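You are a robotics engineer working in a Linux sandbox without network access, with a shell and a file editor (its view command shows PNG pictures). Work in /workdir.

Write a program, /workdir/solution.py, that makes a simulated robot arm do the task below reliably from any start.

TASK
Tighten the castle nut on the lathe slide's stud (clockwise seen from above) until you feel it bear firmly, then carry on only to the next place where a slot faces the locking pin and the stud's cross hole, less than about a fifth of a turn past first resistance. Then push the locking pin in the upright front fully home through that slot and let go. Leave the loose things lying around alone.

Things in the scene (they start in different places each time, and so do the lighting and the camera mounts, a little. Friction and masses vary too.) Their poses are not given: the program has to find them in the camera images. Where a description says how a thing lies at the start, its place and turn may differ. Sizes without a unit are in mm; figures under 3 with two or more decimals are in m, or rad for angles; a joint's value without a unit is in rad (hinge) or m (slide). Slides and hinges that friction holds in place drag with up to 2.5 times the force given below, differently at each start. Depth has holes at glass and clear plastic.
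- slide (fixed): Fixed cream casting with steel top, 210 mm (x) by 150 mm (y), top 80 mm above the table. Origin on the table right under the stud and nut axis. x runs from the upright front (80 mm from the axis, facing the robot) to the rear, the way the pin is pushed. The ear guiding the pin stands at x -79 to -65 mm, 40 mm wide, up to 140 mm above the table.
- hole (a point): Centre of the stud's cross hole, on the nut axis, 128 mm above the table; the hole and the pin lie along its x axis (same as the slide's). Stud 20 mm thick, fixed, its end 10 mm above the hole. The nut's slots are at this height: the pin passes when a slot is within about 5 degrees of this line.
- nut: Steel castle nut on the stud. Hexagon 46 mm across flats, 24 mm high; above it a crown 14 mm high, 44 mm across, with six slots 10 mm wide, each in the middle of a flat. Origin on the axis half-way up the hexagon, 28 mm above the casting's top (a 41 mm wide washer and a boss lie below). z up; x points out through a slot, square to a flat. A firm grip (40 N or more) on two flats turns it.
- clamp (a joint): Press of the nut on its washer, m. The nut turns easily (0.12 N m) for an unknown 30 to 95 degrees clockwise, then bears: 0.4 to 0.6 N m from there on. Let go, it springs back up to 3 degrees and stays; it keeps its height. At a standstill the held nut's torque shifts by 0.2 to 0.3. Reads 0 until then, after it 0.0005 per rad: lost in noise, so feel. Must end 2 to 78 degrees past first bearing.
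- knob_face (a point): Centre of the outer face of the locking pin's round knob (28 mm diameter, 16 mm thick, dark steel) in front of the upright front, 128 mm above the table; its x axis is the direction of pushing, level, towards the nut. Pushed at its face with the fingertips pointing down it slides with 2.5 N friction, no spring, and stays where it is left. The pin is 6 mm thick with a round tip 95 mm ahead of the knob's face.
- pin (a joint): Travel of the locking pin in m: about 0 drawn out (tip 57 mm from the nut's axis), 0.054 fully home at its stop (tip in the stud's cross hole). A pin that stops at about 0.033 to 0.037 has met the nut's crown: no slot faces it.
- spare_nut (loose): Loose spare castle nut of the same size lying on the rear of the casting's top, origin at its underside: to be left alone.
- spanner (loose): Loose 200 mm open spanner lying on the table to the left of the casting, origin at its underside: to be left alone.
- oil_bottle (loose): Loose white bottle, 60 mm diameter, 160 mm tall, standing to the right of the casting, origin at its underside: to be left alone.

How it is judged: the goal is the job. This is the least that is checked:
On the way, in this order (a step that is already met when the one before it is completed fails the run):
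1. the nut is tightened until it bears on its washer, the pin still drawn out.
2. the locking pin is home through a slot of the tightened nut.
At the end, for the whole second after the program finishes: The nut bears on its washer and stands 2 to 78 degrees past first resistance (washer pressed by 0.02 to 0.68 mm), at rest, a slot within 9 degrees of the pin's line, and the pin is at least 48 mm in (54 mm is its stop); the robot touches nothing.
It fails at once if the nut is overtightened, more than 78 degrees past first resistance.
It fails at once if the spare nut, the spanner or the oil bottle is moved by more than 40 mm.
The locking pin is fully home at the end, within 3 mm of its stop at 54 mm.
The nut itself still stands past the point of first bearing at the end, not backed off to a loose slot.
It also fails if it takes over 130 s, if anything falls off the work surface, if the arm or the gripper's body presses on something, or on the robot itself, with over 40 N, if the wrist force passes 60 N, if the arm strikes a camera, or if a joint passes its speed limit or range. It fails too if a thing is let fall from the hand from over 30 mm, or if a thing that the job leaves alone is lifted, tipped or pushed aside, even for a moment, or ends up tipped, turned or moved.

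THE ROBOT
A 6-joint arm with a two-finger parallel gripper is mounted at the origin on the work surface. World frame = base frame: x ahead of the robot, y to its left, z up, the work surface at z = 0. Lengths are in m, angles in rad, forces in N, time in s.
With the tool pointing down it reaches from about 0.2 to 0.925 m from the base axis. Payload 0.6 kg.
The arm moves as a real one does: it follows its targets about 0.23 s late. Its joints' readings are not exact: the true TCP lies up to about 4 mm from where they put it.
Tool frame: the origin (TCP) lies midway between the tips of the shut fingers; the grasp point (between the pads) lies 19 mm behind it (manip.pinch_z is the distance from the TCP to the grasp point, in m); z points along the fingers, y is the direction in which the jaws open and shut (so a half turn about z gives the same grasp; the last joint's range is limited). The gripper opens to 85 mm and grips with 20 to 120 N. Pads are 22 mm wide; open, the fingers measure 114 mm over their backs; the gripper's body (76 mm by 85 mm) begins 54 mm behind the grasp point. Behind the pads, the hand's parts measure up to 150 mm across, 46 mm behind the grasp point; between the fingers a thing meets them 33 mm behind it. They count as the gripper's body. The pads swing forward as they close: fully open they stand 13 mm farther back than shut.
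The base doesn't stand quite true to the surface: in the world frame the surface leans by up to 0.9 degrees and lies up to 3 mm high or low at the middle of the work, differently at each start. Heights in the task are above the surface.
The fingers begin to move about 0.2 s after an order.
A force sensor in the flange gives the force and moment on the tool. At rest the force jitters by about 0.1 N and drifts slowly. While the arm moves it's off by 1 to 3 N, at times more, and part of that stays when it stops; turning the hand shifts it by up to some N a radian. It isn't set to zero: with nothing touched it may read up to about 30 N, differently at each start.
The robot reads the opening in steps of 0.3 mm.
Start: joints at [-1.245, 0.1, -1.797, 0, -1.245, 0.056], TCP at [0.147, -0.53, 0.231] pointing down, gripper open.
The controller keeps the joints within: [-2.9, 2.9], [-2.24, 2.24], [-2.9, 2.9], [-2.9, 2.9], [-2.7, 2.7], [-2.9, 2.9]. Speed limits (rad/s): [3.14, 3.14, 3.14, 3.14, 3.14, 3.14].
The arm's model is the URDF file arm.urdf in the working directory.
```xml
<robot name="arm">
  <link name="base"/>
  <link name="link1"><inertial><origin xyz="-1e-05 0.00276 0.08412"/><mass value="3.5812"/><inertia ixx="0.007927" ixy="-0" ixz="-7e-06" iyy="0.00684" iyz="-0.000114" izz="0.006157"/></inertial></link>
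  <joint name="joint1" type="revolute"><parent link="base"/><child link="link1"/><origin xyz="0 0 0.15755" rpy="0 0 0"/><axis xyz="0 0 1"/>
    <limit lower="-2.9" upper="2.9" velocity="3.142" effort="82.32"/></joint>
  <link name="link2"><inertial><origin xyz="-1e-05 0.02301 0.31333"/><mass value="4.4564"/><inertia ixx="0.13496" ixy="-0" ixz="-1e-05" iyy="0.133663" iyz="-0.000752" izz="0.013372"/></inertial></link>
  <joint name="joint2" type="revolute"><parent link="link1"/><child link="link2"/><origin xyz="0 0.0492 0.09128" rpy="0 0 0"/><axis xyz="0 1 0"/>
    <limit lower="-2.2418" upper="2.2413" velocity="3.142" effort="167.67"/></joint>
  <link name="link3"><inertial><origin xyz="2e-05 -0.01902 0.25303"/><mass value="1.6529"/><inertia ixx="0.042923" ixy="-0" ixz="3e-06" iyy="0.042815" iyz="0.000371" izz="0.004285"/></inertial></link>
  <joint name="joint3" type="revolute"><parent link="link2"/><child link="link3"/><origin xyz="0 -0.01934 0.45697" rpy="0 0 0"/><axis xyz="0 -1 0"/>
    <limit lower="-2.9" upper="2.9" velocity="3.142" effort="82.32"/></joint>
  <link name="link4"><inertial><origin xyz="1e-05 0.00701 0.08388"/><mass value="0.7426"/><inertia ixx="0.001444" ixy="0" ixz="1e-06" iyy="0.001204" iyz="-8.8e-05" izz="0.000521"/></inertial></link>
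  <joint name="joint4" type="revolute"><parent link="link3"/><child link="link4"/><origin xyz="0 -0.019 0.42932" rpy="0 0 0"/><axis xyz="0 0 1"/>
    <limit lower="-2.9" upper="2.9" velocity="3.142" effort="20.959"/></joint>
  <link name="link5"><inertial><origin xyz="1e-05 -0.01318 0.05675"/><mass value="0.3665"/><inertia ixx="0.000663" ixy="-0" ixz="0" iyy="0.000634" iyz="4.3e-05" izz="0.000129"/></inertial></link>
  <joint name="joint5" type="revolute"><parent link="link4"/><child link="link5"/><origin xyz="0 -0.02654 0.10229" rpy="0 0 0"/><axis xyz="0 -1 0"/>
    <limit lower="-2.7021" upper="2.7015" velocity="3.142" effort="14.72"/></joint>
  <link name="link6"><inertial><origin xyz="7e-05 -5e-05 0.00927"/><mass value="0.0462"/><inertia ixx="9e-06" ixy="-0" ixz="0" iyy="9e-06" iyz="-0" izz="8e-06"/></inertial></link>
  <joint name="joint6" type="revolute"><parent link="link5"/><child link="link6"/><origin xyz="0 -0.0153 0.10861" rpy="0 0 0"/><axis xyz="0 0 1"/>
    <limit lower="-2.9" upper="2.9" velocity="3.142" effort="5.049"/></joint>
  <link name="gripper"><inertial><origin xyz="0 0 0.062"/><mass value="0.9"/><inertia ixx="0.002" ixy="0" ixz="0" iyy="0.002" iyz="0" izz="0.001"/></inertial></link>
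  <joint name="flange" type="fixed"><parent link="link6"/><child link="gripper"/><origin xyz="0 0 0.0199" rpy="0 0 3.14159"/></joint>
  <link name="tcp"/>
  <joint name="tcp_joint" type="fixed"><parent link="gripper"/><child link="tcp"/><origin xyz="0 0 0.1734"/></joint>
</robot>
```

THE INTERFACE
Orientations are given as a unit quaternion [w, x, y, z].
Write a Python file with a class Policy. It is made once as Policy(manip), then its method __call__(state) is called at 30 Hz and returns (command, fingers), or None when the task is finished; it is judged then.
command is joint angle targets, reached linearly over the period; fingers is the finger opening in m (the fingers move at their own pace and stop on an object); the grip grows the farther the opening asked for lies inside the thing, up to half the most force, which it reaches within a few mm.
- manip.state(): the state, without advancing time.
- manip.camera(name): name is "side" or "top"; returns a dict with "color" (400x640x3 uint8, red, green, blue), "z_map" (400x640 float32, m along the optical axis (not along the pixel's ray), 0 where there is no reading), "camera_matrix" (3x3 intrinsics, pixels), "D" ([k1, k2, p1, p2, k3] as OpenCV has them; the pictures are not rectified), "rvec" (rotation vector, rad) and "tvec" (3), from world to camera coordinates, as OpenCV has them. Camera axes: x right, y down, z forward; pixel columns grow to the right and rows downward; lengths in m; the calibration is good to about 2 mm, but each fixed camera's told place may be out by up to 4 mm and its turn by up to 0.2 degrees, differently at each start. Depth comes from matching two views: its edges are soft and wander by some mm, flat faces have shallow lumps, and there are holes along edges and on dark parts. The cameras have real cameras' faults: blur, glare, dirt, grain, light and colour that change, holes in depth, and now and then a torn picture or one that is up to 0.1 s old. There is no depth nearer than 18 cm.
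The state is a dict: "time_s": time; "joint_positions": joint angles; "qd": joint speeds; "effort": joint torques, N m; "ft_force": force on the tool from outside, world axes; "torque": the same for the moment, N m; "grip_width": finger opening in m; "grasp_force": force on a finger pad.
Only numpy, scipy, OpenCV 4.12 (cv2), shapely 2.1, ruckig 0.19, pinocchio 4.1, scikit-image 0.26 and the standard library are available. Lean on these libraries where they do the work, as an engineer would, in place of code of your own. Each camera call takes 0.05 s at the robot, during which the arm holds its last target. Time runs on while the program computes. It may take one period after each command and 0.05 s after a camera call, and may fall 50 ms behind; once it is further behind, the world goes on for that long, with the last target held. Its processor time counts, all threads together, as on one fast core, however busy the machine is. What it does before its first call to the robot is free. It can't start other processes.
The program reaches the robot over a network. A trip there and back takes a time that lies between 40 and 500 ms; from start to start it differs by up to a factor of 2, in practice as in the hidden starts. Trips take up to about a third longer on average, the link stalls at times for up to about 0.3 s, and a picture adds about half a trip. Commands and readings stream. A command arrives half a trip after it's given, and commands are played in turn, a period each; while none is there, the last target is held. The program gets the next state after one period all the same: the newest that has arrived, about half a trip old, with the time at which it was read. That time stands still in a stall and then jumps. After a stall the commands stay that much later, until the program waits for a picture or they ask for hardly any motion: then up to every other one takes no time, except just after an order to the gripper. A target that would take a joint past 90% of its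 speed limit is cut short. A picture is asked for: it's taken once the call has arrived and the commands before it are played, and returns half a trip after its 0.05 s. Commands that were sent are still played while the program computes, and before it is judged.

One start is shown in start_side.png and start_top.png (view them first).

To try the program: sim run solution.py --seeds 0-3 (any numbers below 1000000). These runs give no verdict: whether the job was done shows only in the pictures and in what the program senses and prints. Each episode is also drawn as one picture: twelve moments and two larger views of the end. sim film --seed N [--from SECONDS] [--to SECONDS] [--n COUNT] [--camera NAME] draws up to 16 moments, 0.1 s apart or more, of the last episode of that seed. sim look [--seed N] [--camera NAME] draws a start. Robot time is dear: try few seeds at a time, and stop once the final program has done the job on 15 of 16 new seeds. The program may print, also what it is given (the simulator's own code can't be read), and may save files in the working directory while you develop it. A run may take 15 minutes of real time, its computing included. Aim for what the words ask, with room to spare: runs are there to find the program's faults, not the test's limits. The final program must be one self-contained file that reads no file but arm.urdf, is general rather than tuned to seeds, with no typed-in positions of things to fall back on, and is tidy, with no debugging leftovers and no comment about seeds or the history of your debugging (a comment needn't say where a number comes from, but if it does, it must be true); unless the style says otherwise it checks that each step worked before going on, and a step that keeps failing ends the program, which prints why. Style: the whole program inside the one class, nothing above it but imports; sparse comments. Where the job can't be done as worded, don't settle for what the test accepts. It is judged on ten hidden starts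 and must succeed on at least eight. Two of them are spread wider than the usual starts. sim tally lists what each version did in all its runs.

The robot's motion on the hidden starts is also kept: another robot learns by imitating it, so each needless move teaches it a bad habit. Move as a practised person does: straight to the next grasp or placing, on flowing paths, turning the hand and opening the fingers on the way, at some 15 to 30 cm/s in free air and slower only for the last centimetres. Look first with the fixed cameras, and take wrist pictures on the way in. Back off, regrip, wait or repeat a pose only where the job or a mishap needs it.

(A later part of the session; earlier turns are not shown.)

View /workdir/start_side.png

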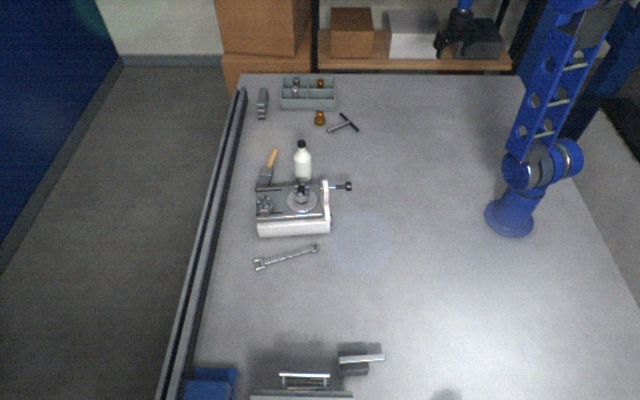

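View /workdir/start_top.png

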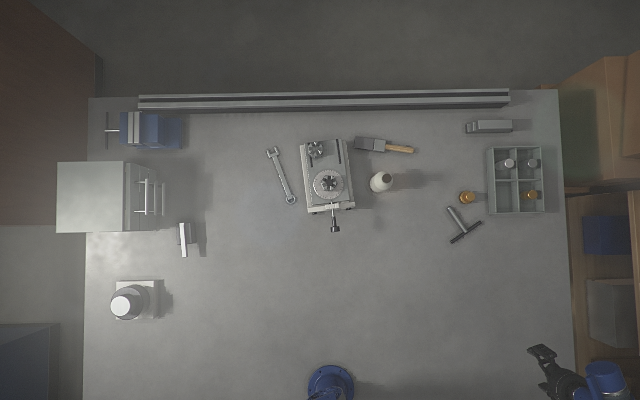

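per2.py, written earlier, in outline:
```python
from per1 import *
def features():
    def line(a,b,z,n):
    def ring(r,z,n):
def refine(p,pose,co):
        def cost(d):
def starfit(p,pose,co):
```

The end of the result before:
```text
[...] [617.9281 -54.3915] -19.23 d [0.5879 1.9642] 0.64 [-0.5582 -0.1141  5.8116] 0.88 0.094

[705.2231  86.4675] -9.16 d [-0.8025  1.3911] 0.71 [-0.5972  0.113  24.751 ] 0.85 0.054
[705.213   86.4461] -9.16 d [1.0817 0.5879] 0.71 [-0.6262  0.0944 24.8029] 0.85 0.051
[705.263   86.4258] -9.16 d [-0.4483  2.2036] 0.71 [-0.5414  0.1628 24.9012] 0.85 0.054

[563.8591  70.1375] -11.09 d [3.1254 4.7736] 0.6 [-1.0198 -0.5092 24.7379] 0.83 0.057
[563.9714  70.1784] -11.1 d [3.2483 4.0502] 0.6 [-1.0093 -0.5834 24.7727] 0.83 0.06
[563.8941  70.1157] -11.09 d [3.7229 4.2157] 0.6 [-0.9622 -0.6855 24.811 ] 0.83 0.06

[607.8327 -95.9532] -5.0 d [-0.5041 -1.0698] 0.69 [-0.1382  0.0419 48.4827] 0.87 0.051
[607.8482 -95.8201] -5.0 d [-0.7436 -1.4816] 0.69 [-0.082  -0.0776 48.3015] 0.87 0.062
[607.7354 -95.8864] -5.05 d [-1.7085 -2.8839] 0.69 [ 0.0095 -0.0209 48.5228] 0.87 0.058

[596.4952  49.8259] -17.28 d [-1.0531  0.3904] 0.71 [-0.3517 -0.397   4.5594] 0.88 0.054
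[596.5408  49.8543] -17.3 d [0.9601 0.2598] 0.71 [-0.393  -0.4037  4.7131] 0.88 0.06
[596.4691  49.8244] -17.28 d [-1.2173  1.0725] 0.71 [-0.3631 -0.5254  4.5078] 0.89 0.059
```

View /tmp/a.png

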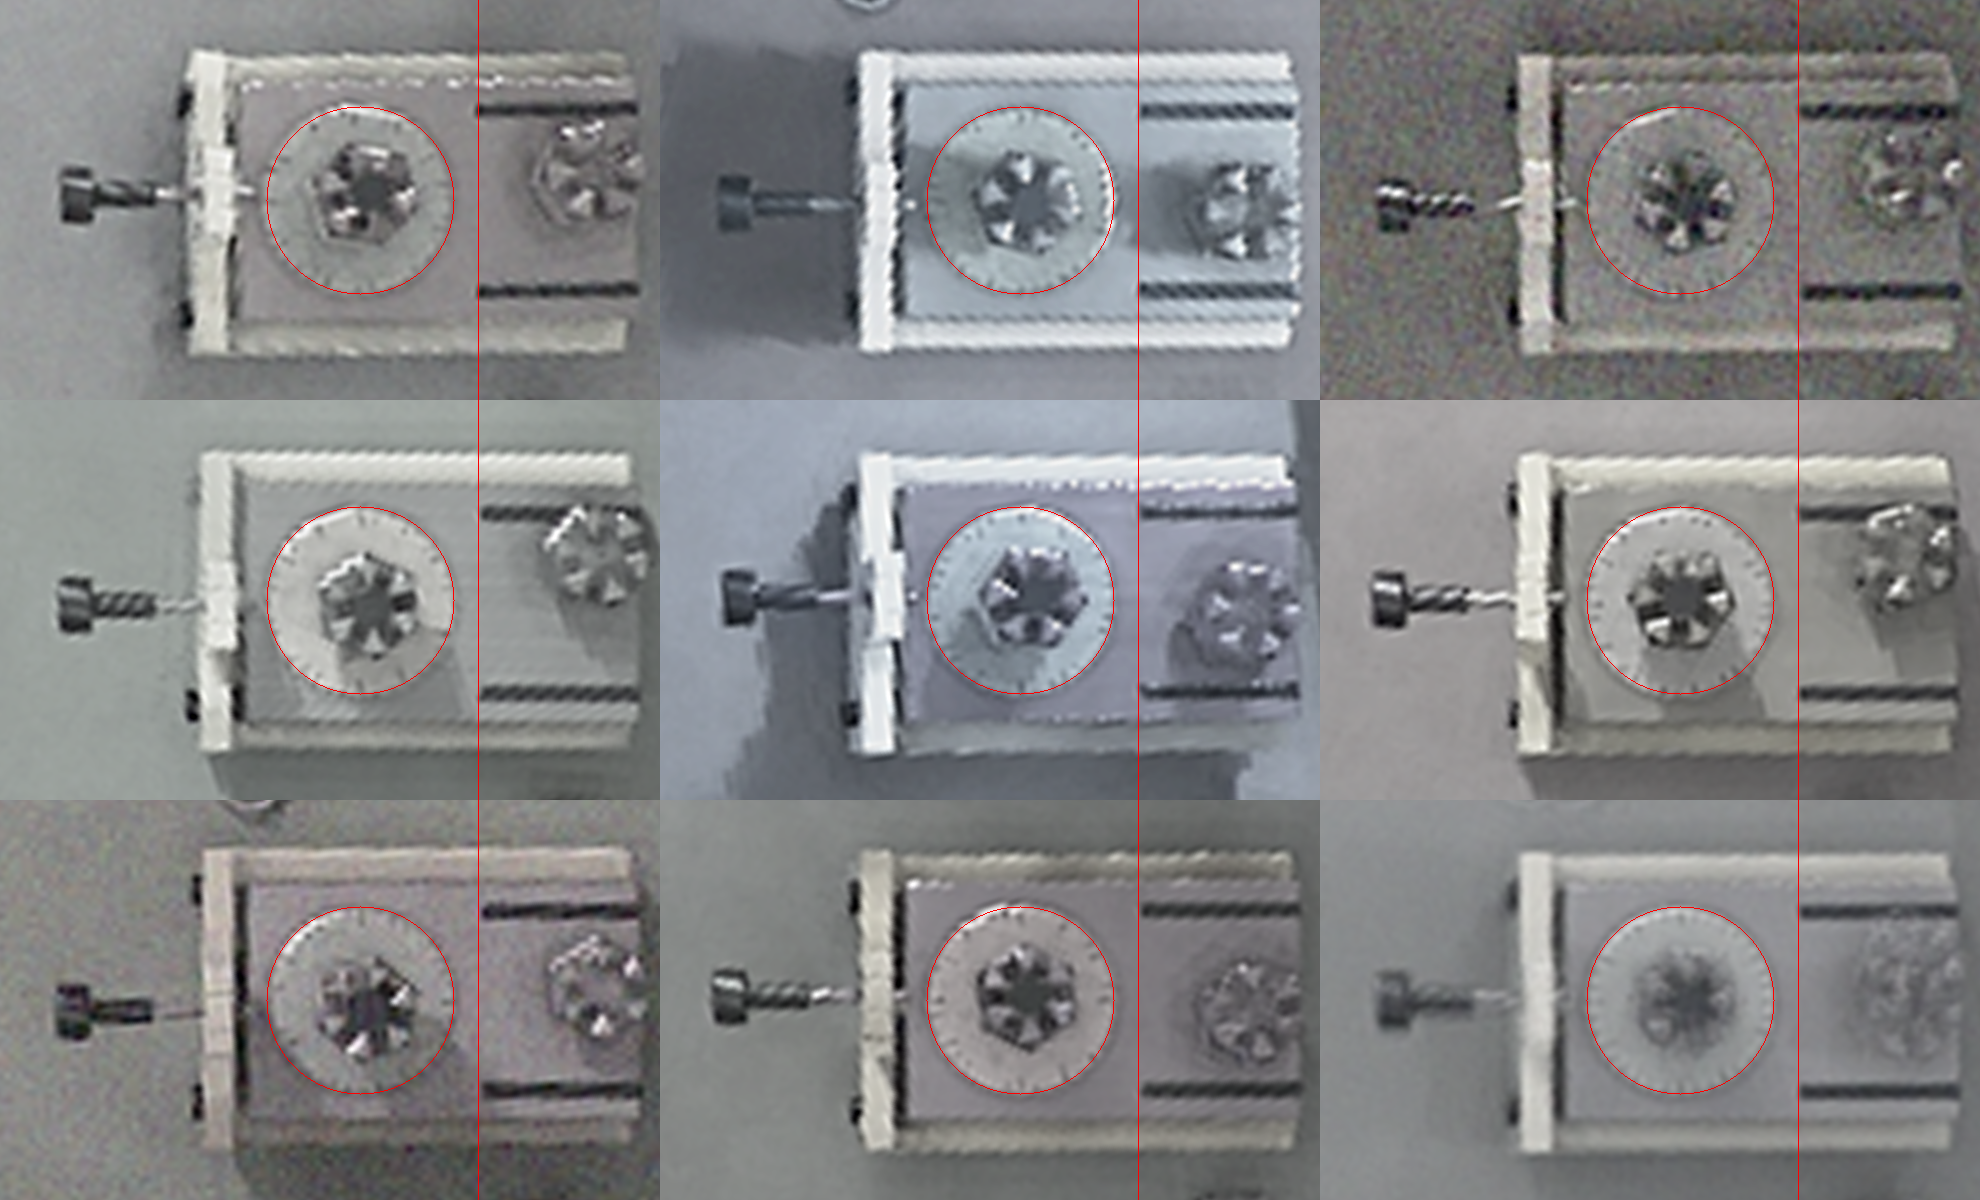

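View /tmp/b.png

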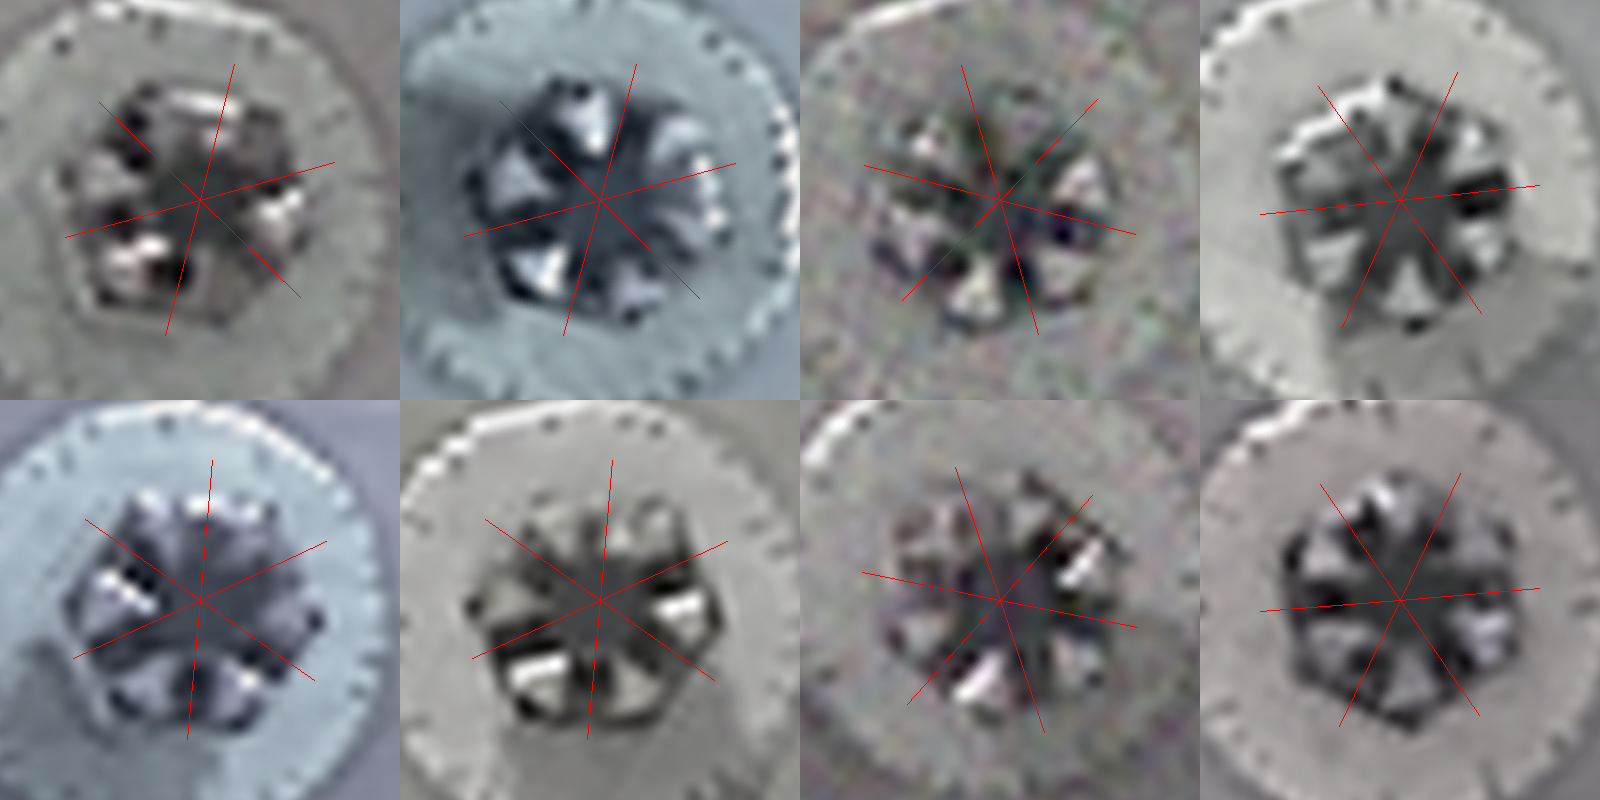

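```bash
cd /workdir; mkdir -p logs; cat > base.py <<'E'
import cv2
import numpy as np
import pinocchio as pin
from ruckig import InputParameter, Ruckig, Trajectory
from scipy import ndimage
from scipy.interpolate import BSpline
from scipy.optimize import minimize
from scipy.spatial.transform import Rotation


class Policy:
    DT = 1 / 30

    class Failed(Exception):
        pass

    def __init__(self, manip):
        self.manip = manip
        self.model = pin.buildModelFromUrdf("arm.urdf")
        self.data = self.model.createData()
        self.tcp = self.model.getFrameId("tcp")
        self.steps = self.job()

    def __call__(self, state):
        self.state = state
        try:
            return next(self.steps, None)
        except self.Failed as why:
            print("stopped:", why)
            return None

    # ---- seeing

    @staticmethod
    def cloud(pic):
        z = pic["z_map"][::2, ::2]
        pixels = 2.0 * np.indices(z.shape)[::-1].reshape(2, -1).T
        rays = cv2.undistortPoints(pixels[:, None].copy(), pic["camera_matrix"], np.asarray(pic["D"]))
        points = np.dstack([rays.reshape(*z.shape, 2) * z[..., None], z])
        points = (points - np.ravel(pic["tvec"])) @ cv2.Rodrigues(np.asarray(pic["rvec"]))[0]
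        points[z == 0] = np.nan
        return points

    def look(self):
        from per2 import coarse, refine, starfit
        p = self.manip.camera("top"); self.pics=[p]
        o,yaw,y2,co,top,ab=coarse(p); pose,sc=refine(p,np.r_[o,(yaw+y2)/2],co); d,q=starfit(p,pose,co)
        c,s=np.cos(pose[2]),np.sin(pose[2])
        R=np.array([[c,-s,0],[s,c,0],[0,0,1]]); T=Rotation.from_rotvec([co[1],-co[0],0]).as_matrix()
        self.axes=T@R
        self.origin=np.r_[pose[:2],(pose[:2]-[.55,0])@co[:2]+.25*co[2]]+self.axes@[d[0]/2e3,d[1]/2e3,0]
        self.slot=np.radians(d[2])
        print('look',self.origin,np.degrees(pose[2]),d,sc,q,co)

    # ---- moving: poses are (x, y, z, angle of the jaws' axis) in the slide's frame

    def forward(self, q):
        pin.framesForwardKinematics(self.model, self.data, np.asarray(q))
        return self.data.oMf[self.tcp]

    def pose_of(self, q):
        hand = self.forward(q)
        jaws = self.axes.T @ hand.rotation[:, 1]
        return np.append(self.axes.T @ (hand.translation - self.origin), np.arctan2(jaws[1], jaws[0]))

    def solve(self, pose, q, lean=0.0):
        c, s = np.cos(pose[3]), np.sin(pose[3])
        turn = self.axes @ np.array([[-s, c, 0], [c, s, 0], [0, 0, -1]])
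        goal = pin.SE3(pin.exp3(lean * self.lean) @ turn, self.origin + self.axes @ pose[:3])
        for _ in range(30):
            error = pin.log6(self.forward(q).actInv(goal)).vector
            if np.linalg.norm(error) < 1e-6:
                return q
            step = np.linalg.solve(pin.computeFrameJacobian(self.model, self.data, q, self.tcp), error)
            q = q + step * min(1, 0.4 / np.abs(step).max())
        raise self.Failed("a pose is out of reach")

    def send(self, pose, lean=0.0):
        self.pose = np.array(pose)
        self.q = self.solve(self.pose, self.q, lean)
        return self.q, self.opening

    def profile(self, length, speed, accel):
        wish, path = InputParameter(1), Trajectory(1)
        wish.target_position = [length]
        wish.max_velocity, wish.max_acceleration, wish.max_jerk = [speed], [accel], [5 * accel]
        Ruckig(1).calculate(wish, path)
        n = max(1, int(np.ceil(path.duration / self.DT)))
        return [path.at_time(t)[0][0] for t in np.linspace(0, path.duration, n + 1)[1:]]

    def glide(self, *corners, speed=0.28, accel=0.5, level=False):
        corners = np.array([self.pose, *corners])
        k = min(3, len(corners) - 1)
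        knots = np.r_[np.zeros(k), np.linspace(0, 1, len(corners) - k + 1), np.ones(k)]
        curve = BSpline(knots, corners, k)
        u = np.linspace(0, 1, 400)
        arc = np.r_[0, np.linalg.norm(np.diff(curve(u), axis=0) * [1, 1, 1, 0.1], axis=1).cumsum()]
        for s in self.profile(arc[-1], speed, accel):
            yield self.send(curve(np.interp(s, arc, u)), level * (1 - s / arc[-1]) ** 2)

    def hold(self, t):
        for _ in range(int(t*30)): yield self.send(self.pose)

    def approach(self):
        self.q = np.array(self.state["joint_positions"]); self.opening=.085
        self.look()
        self.pose = self.pose_of(self.q)
        self.lean = pin.log3(self.forward(self.q).rotation @ (self.axes @ np.array([[-np.sin(self.pose[3]), np.cos(self.pose[3]), 0], [np.cos(self.pose[3]), np.sin(self.pose[3]), 0], [0, 0, -1]])).T)
        ref=self.pose[3]; w=self.solve(np.array([0,0,.097,ref]),self.q)[5]
        c=self.slot+np.arange(-9,10)*np.pi/3
        c=c[(w-(c-ref)<-.15)&(abs(np.sin(c))>.49)]
        a=c.min(); print('ref',ref,w,'a',a,w-(a-ref))
        self.opening=.074
        mid=np.array([0,0,.215,a]); d=self.pose-mid
        yield from self.glide(mid+d*.5,mid+d*.12,mid,[0,0,.15,a],[0,0,.097,a],level=True)
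E
cat > devwrap.py <<'E'

import pickle, time as _t, sys
sys.path.insert(0,'/workdir')
_call=Policy.__call__
def _logged(self,state):
    if not hasattr(self,'_log'): self._log=[]
    try: r=_call(self,state)
    except Exception:
        import traceback; print(traceback.format_exc()); r=None
    if r is not None and hasattr(self,'axes'):
        self._log.append(dict(state,cmd=self.pose.copy(),open=self.opening,meas=self.pose_of(state['joint_positions']),F=self.axes.T@state['ft_force'],T=self.axes.T@state['torque'],tag=getattr(self,'tag','')))
    if r is None:
        f=f'logs/{int(_t.time()*1000)%10**8}.pkl'; print('log',f)
        pickle.dump(dict(log=self._log,pics=getattr(self,'pics',None),axes=getattr(self,'axes',None),origin=getattr(self,'origin',None)),open(f,'wb'))
    return r
Policy.__call__=_logged
E
cat > e1.py <<'E'

    def job(self):
        yield from self.approach()
        yield from self.hold(1.5)
        f0=self.axes.T@self.state['ft_force']
        def F(): return self.axes.T@self.state['ft_force']-f0
        def adm(g=.0003):
            f=F(); f=f*np.maximum(0,1-1.5/max(np.linalg.norm(f),1e-6))
            return np.r_[np.clip(f*g*.3,-.005,.005)*self.DT,0]
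        while self.opening>.040:
            if np.linalg.norm(F())<8 or self.opening<.047: self.opening-=(.012 if self.opening>.062 else .003)*self.DT
            yield self.send(self.pose+adm())
        for _ in range(45): yield self.send(self.pose+adm())
        a=self.pose[3]
        for d in ([np.cos(a),np.sin(a),0,0],[-np.sin(a),np.cos(a),0,0],[0,0,1,0]):
            for sg in (1,-1):
                yield from self.glide(self.pose+sg*.0008*np.array(d),speed=.01)
                yield from self.hold(1.1)
        for i in range(int(110/12*30)):
            yield self.send(self.pose+adm()-[0,0,0,np.radians(12)*self.DT])
            if i==60: yield from self.hold(1.5)
        yield from self.hold(2)
        self.opening=.064
        yield from self.hold(1.5)
E
cat base.py e1.py devwrap.py > exp.py; sim run exp.py --seeds 0-1
cat > plot.py <<'E'
import numpy as np,cv2,pickle,sys
def plot(t,panels,fn,W=1700,H=170):
    out=[]
    for name,ys in panels:
        ys=np.array(ys,float).reshape(len(t),-1); im=np.full((H,W,3),255,np.uint8); lo,hi=np.nanmin(ys),np.nanmax(ys)+1e-9
        X=60+(t-t[0])/(t[-1]-t[0])*(W-70)
        for s in range(int(t[0])+1,int(t[-1])+1):
            x=int(60+(s-t[0])/(t[-1]-t[0])*(W-70)); cv2.line(im,(x,0),(x,H),(225,225,225)); cv2.putText(im,str(s),(x,H-2),0,.35,(0,0,0))
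        for v in np.linspace(lo,hi,5):
            y=int(H-12-(v-lo)/(hi-lo)*(H-24)); cv2.line(im,(60,y),(W,y),(225,225,225)); cv2.putText(im,f'{v:.2f}',(0,y+3),0,.4,(0,0,0))
        for y,c in zip(ys.T,[(0,0,220),(0,150,0),(220,0,0),(200,0,200),(0,160,200),(0,0,0)]):
            cv2.polylines(im,[np.c_[X,H-12-(y-lo)/(hi-lo)*(H-24)].astype(np.int32)],False,c,1,cv2.LINE_AA)
        cv2.putText(im,name,(70,14),0,.5,(0,0,0)); im[-1]=0; out.append(im)
    cv2.imwrite(fn,np.vstack(out))
def get(f):
    L=pickle.load(open(f,'rb'))['log']; return {k:np.array([l[k] for l in L]) for k in L[0]}
if __name__=='__main__':
    D=get(sys.argv[1]); t=D['time_s']; k=(t>=float(sys.argv[3]))&(t<=float(sys.argv[4])); D={n:v[k] for n,v in D.items()}; t=D['time_s']
    m=D['meas'].copy(); m[:,3]=np.unwrap(m[:,3]); m[:,3]+=np.round((D['cmd'][0,3]-m[0,3])/2/np.pi)*2*np.pi
    plot(t,[('F',D['F']-D['F'][0]),('Tz',D['T'][:,2]-D['T'][0,2]),('Txy',D['T'][:,:2]-D['T'][0,:2]),('x cmd,meas',np.c_[D['cmd'][:,0],m[:,0]]*1e3),('y',np.c_[D['cmd'][:,1],m[:,1]]*1e3),('z',np.c_[D['cmd'][:,2],m[:,2]]*1e3),('ang',np.degrees(np.c_[D['cmd'][:,3],m[:,3]])),('open,width,force',np.c_[D['open']*1e3,D['grip_width']*1e3,D['grasp_force']]),('eff6',D['effort'][:,5])],sys.argv[2])
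E
```

```text
seed 0: ran (39.57 s, 0.07 s of it while the program computed)
  peaks (forces smoothed over 0.04 s; joint_speed as a share of its limit): {'wrist_N': 17.55, 'joint_speed': 0.18}
  printed:
    look [ 0.6177 -0.0543  0.0006] -19.22730817176523 [-0.5568 -0.1236  5.7415] 0.6387311816215515 0.8774818168582593 [0.0004 0.0089 0.0043]
    ref -2.5362429743698924 1.2521662665189748 a -0.9469887651756019 -0.3370879426753157
    log logs/20677687.pkl
seed 1: ran (39.75 s, 0.07 s of it while the program computed)
  peaks (forces smoothed over 0.04 s; joint_speed as a share of its limit): {'wrist_N': 10.12, 'joint_speed': 0.19}
  printed:
    look [ 0.6292  0.0463 -0.0011] 18.031851594157658 [-1.1333 -0.2931 15.0683] 0.5428754687309265 0.8353749907382423 [-0.0134  0.0024 -0.0007]
    ref 3.0966836424108384 1.418737267622673 a 5.498979664547659 -0.9835587545141475
    log logs/20679043.pkl
seed 0 drawn, picture: /workdir/pics/film_10_0.png
seed 1 drawn, picture: /workdir/pics/film_10_1.png
2 run
```

```bash
cd /workdir; python plot.py logs/20677687.pkl /tmp/a.png 5 40; python plot.py logs/20679043.pkl /tmp/b.png 5 40; python plot.py logs/20679043.pkl /tmp/c.png 0 8
```

View /tmp/a.png

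View /tmp/b.png

View /tmp/c.png

View /workdir/pics/film_10_0.png

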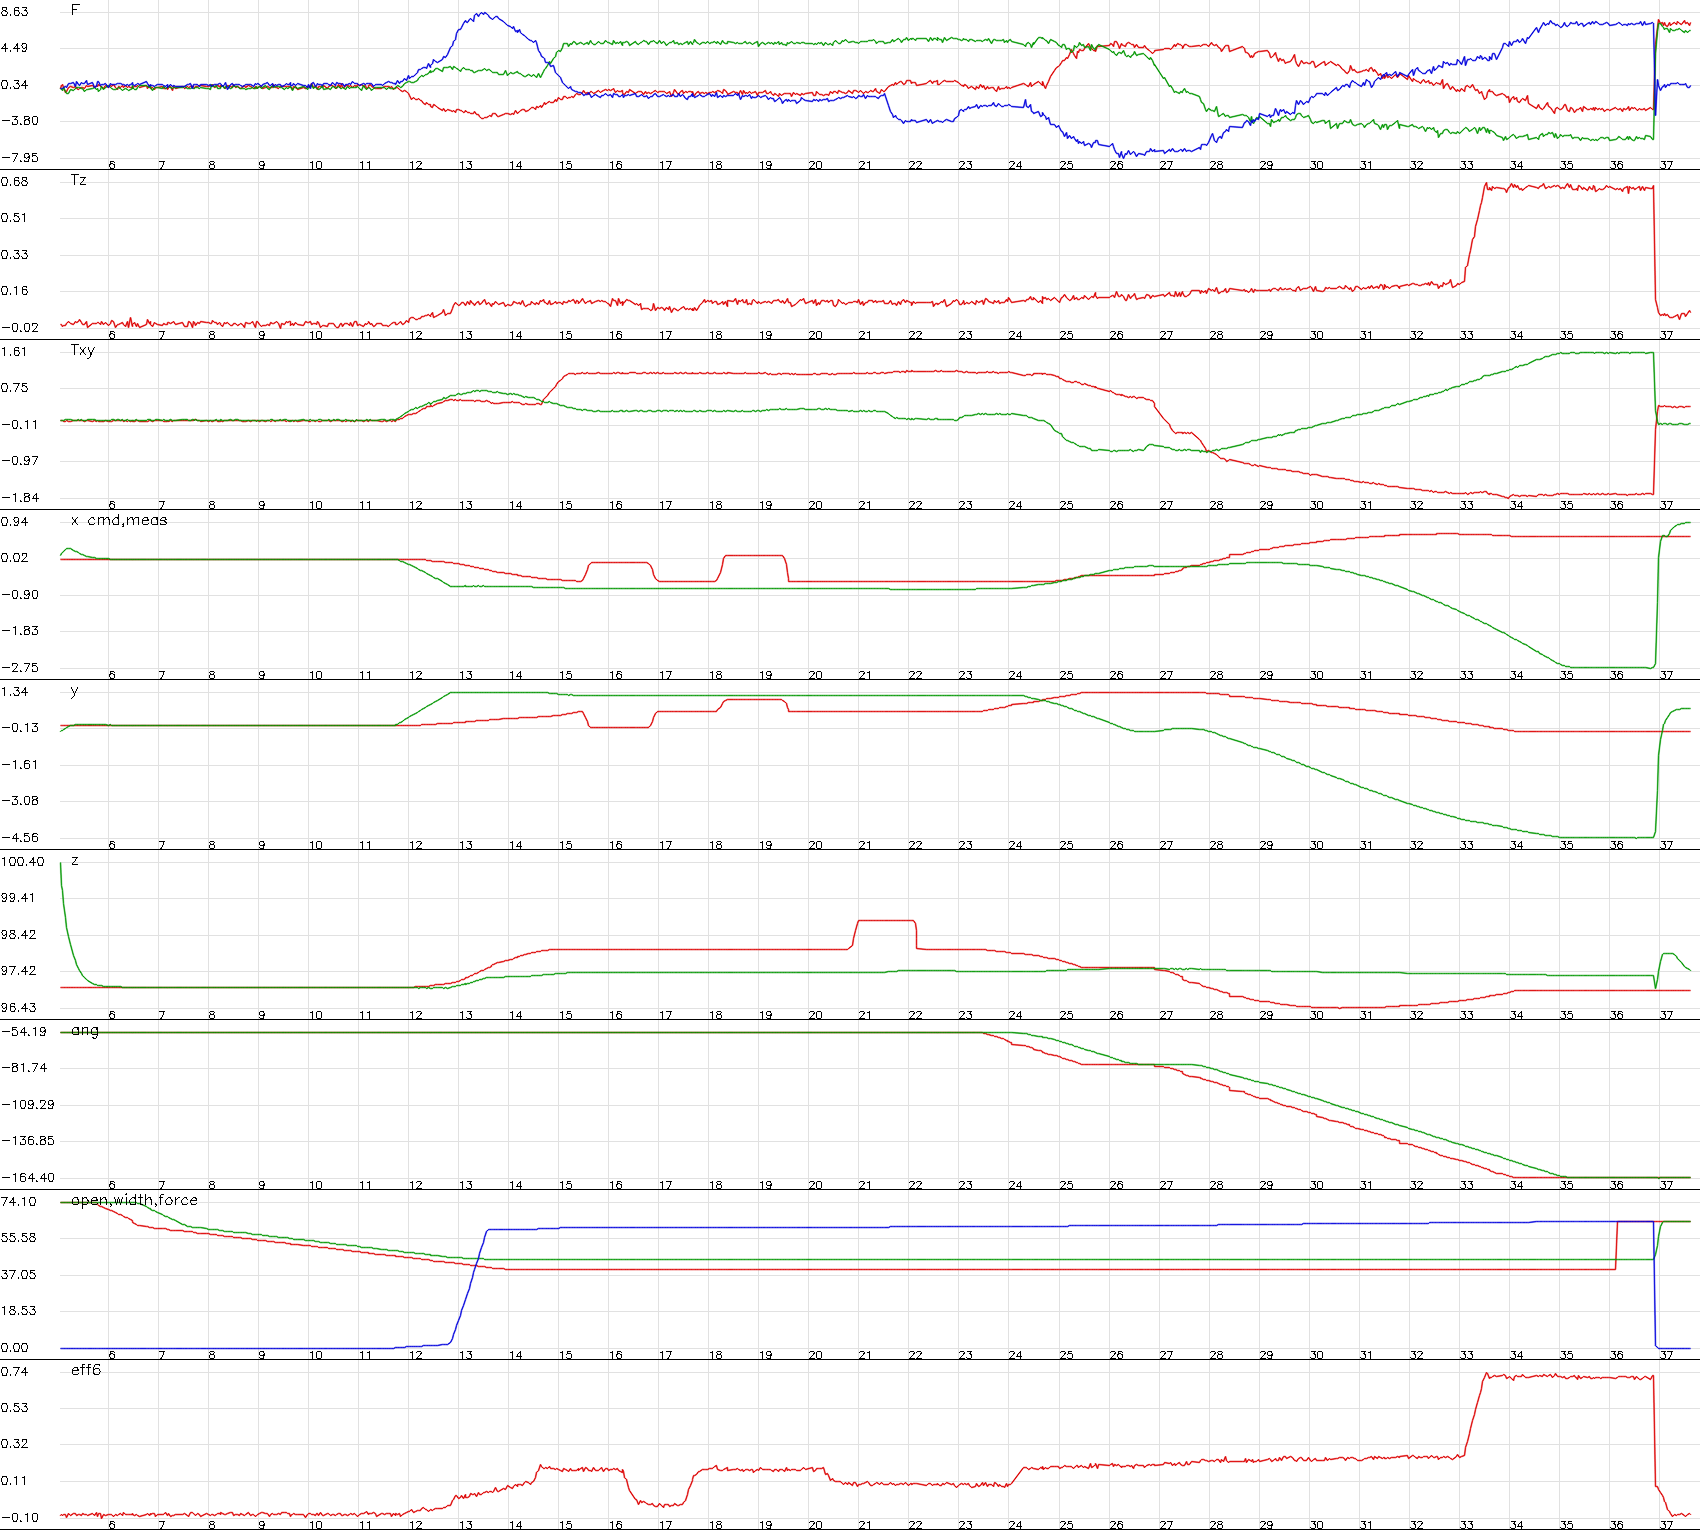

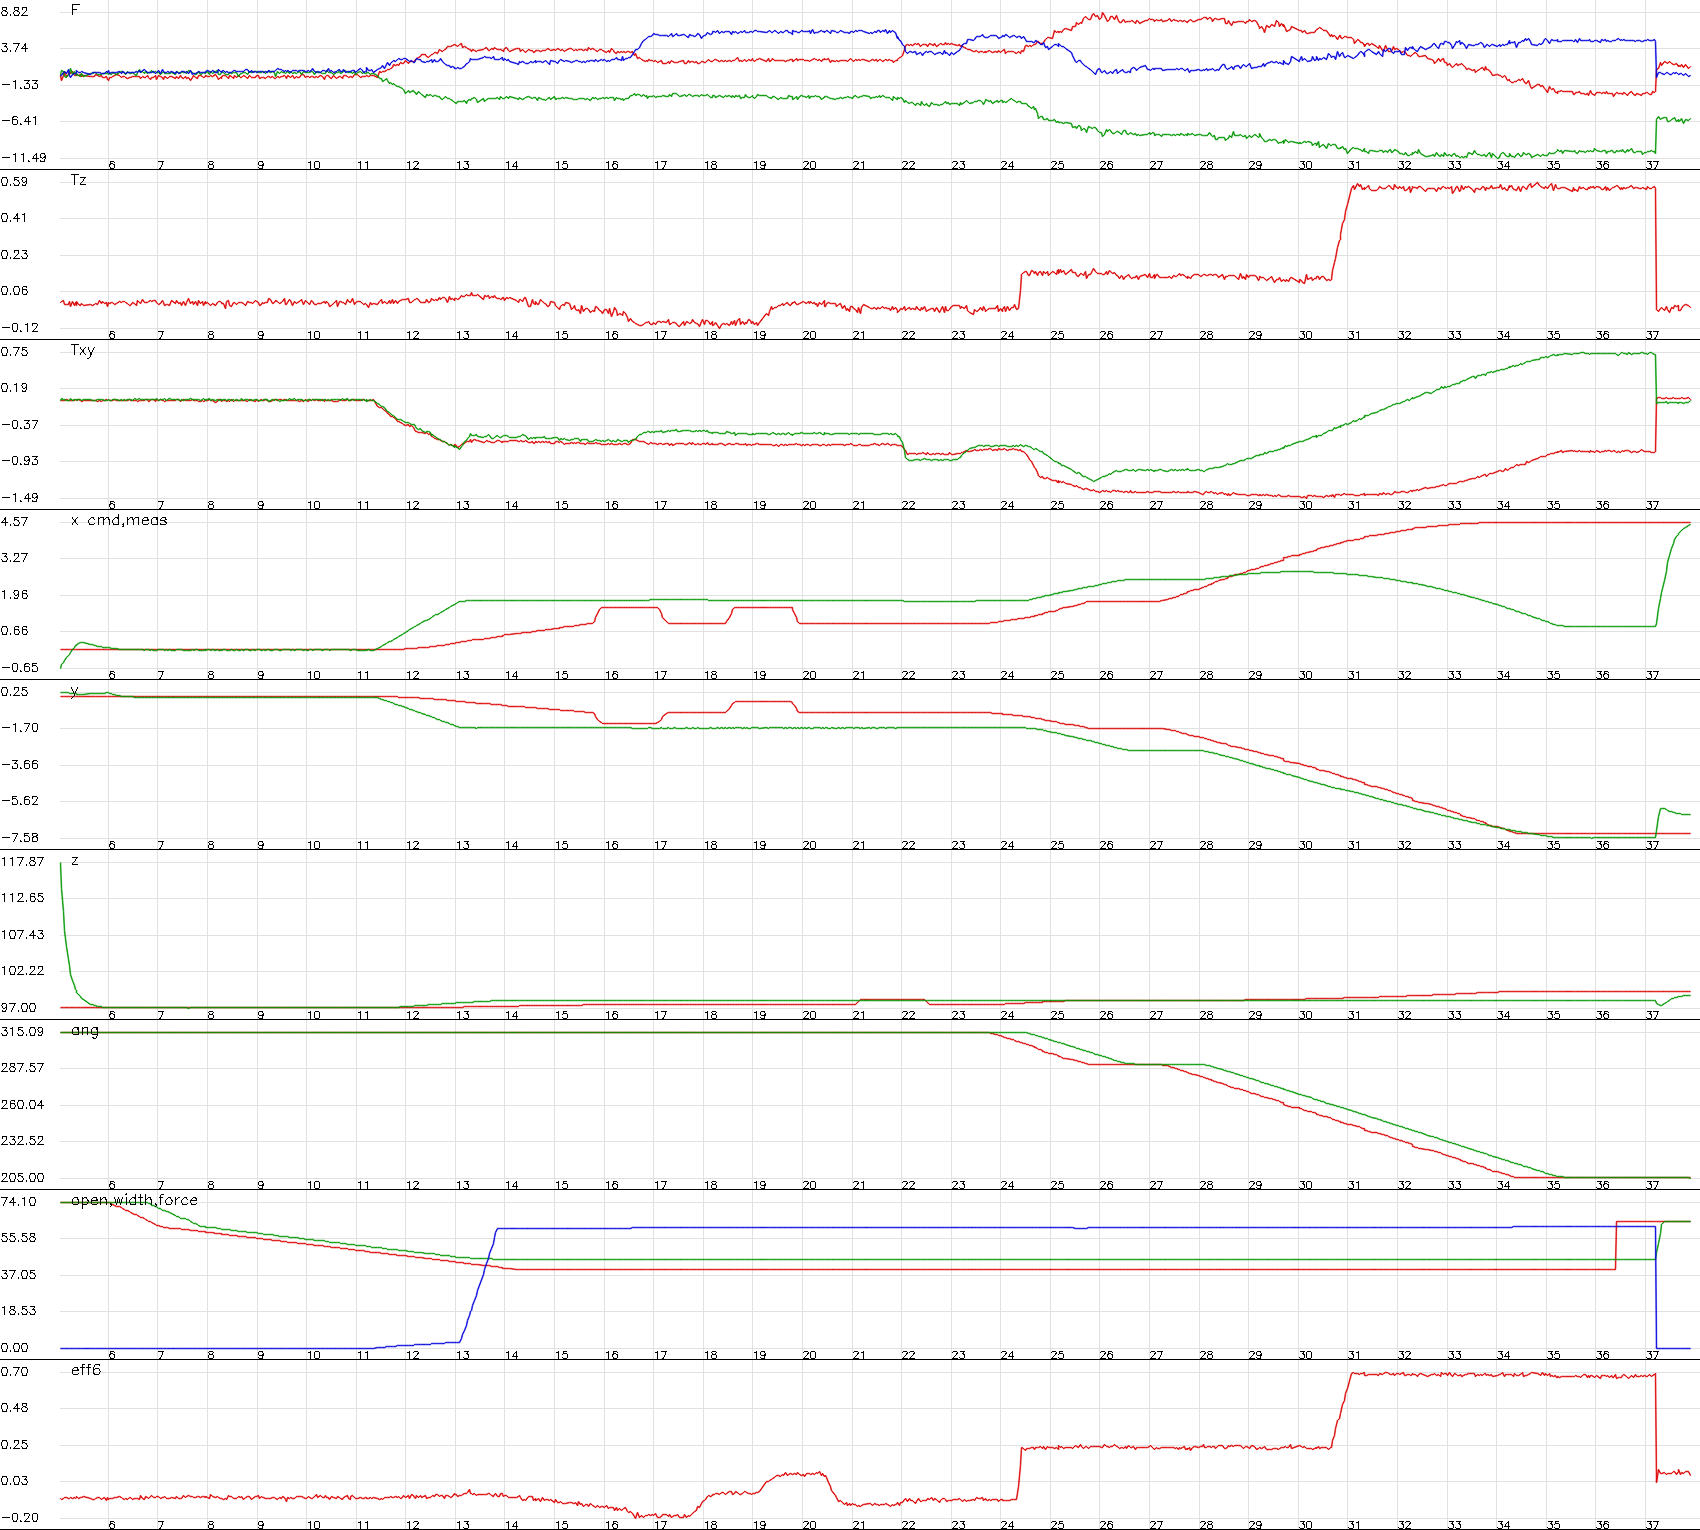

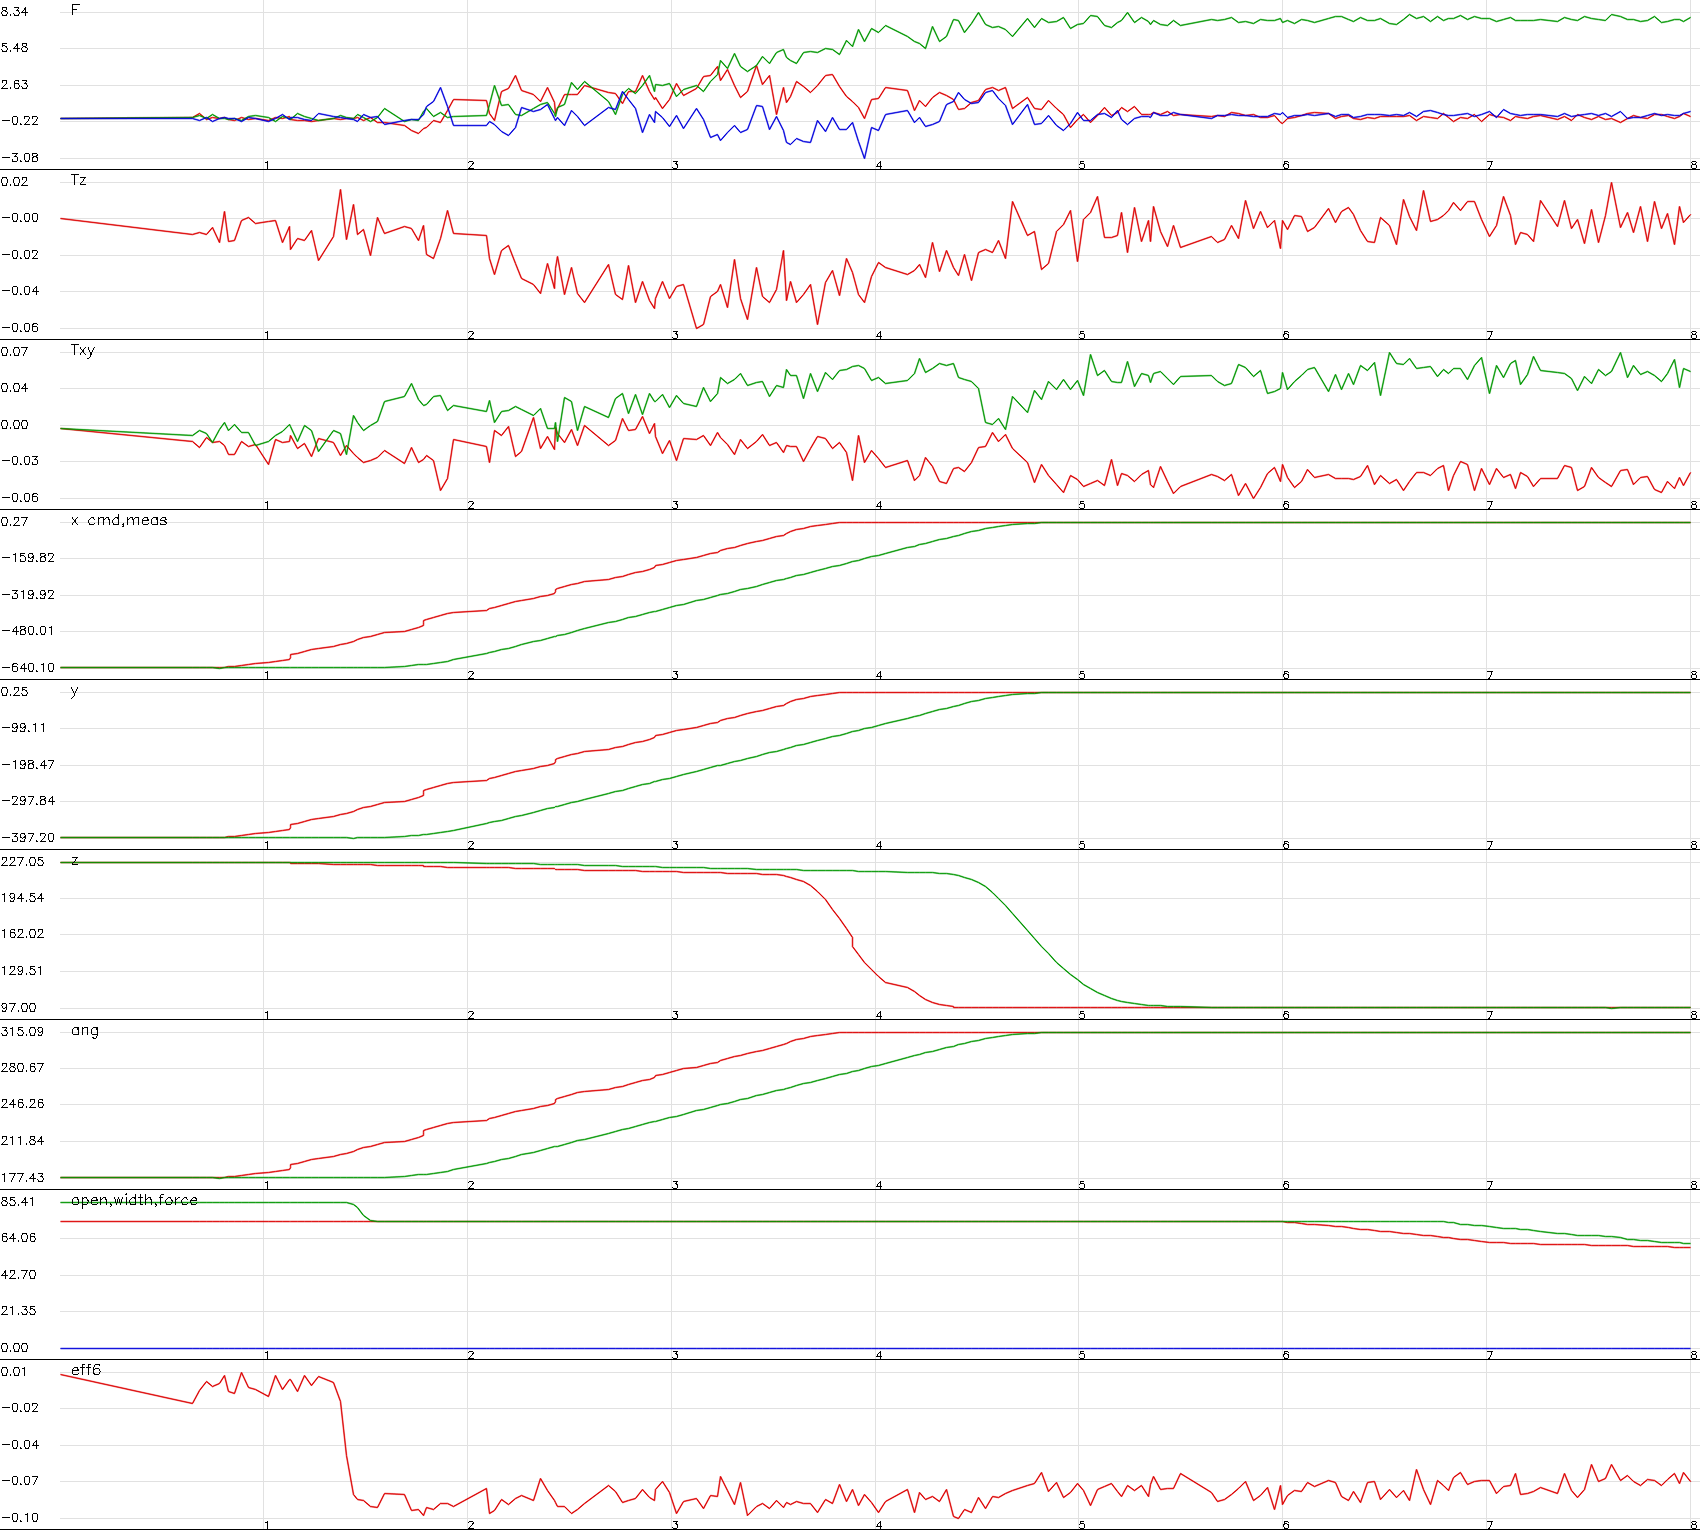

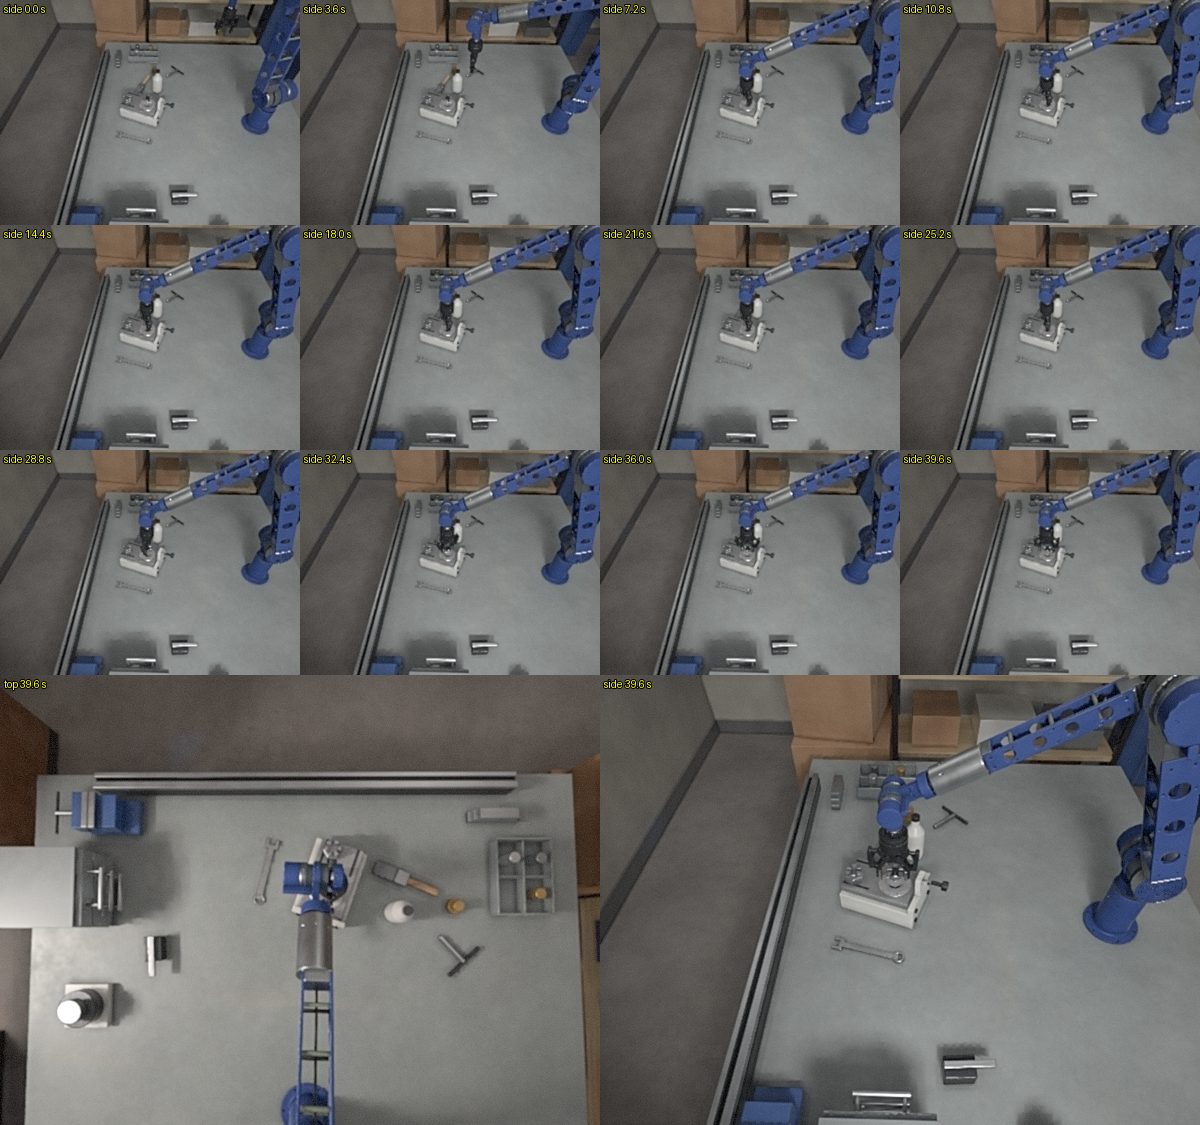

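```bash
cd /workdir; python -c "
from plot import *
np.set_printoptions(precision=3,suppress=True,linewidth=200)
for f,t0,t1 in (('20677687',32.9,33.7),('20679043',30.4,31.3)):
    D=get(f'logs/{f}.pkl'); t=D['time_s']; a=np.unwrap(D['meas'][:,3]); k=(t>t0)&(t<t1)
    print(np.c_[t,np.degrees(a),D['T'][:,2],D['effort'][:,5]][k][::2])
    k=(t>24.5)&(t<36); c,s=np.cos(a[k]),np.sin(a[k]); o=np.ones(k.sum())
    A=np.r_[np.c_[o,0*o,c,-s],np.c_[0*o,o,s,c]]; b=np.r_[D['meas'][k,0],D['meas'][k,1]]*1e3
    x=np.linalg.lstsq(A,b,rcond=None)[0]; print(x,abs(A@x-b).max(),D['grip_width'][k][[0,-1]]*1e3, np.degrees(D['cmd'][k,3][-1]-a[k][-1])%360)
"
```

```text
[[  32.942 -138.204    0.216    0.257]
 [  33.008 -139.004    0.221    0.249]
 [  33.1   -140.105    0.235    0.262]
 [  33.167 -140.876    0.315    0.34 ]
 [  33.233 -141.648    0.385    0.414]
 [  33.3   -142.422    0.451    0.497]
 [  33.367 -143.195    0.536    0.567]
 [  33.425 -143.871    0.603    0.62 ]
 [  33.475 -144.451    0.642    0.683]
 [  33.542 -145.231    0.715    0.74 ]
 [  33.6   -145.933    0.681    0.701]
 [  33.608 -146.033    0.688    0.711]
 [  33.675 -146.83     0.692    0.716]]
[-3.815 -0.979 -0.078  3.723] 0.11023862494484554 [44.902 44.902] 359.8513798755133
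[[ 30.433 263.248   0.139   0.228]
 [ 30.5   262.447   0.152   0.238]
 [ 30.608 261.146   0.135   0.224]
 [ 30.675 260.346   0.136   0.233]
 [ 30.725 259.771   0.223   0.307]
 [ 30.792 259.      0.295   0.404]
 [ 30.842 258.423   0.334   0.445]
 [ 30.892 257.845   0.41    0.499]
 [ 30.958 257.074   0.473   0.568]
 [ 31.075 255.725   0.585   0.693]
 [ 31.142 254.932   0.581   0.692]
 [ 31.225 253.928   0.593   0.689]
 [ 31.292 253.128   0.578   0.695]]
[-0.848 -4.295 -0.105  3.654] 0.08459409140370866 [44.902 44.902] 359.71546286512114
```

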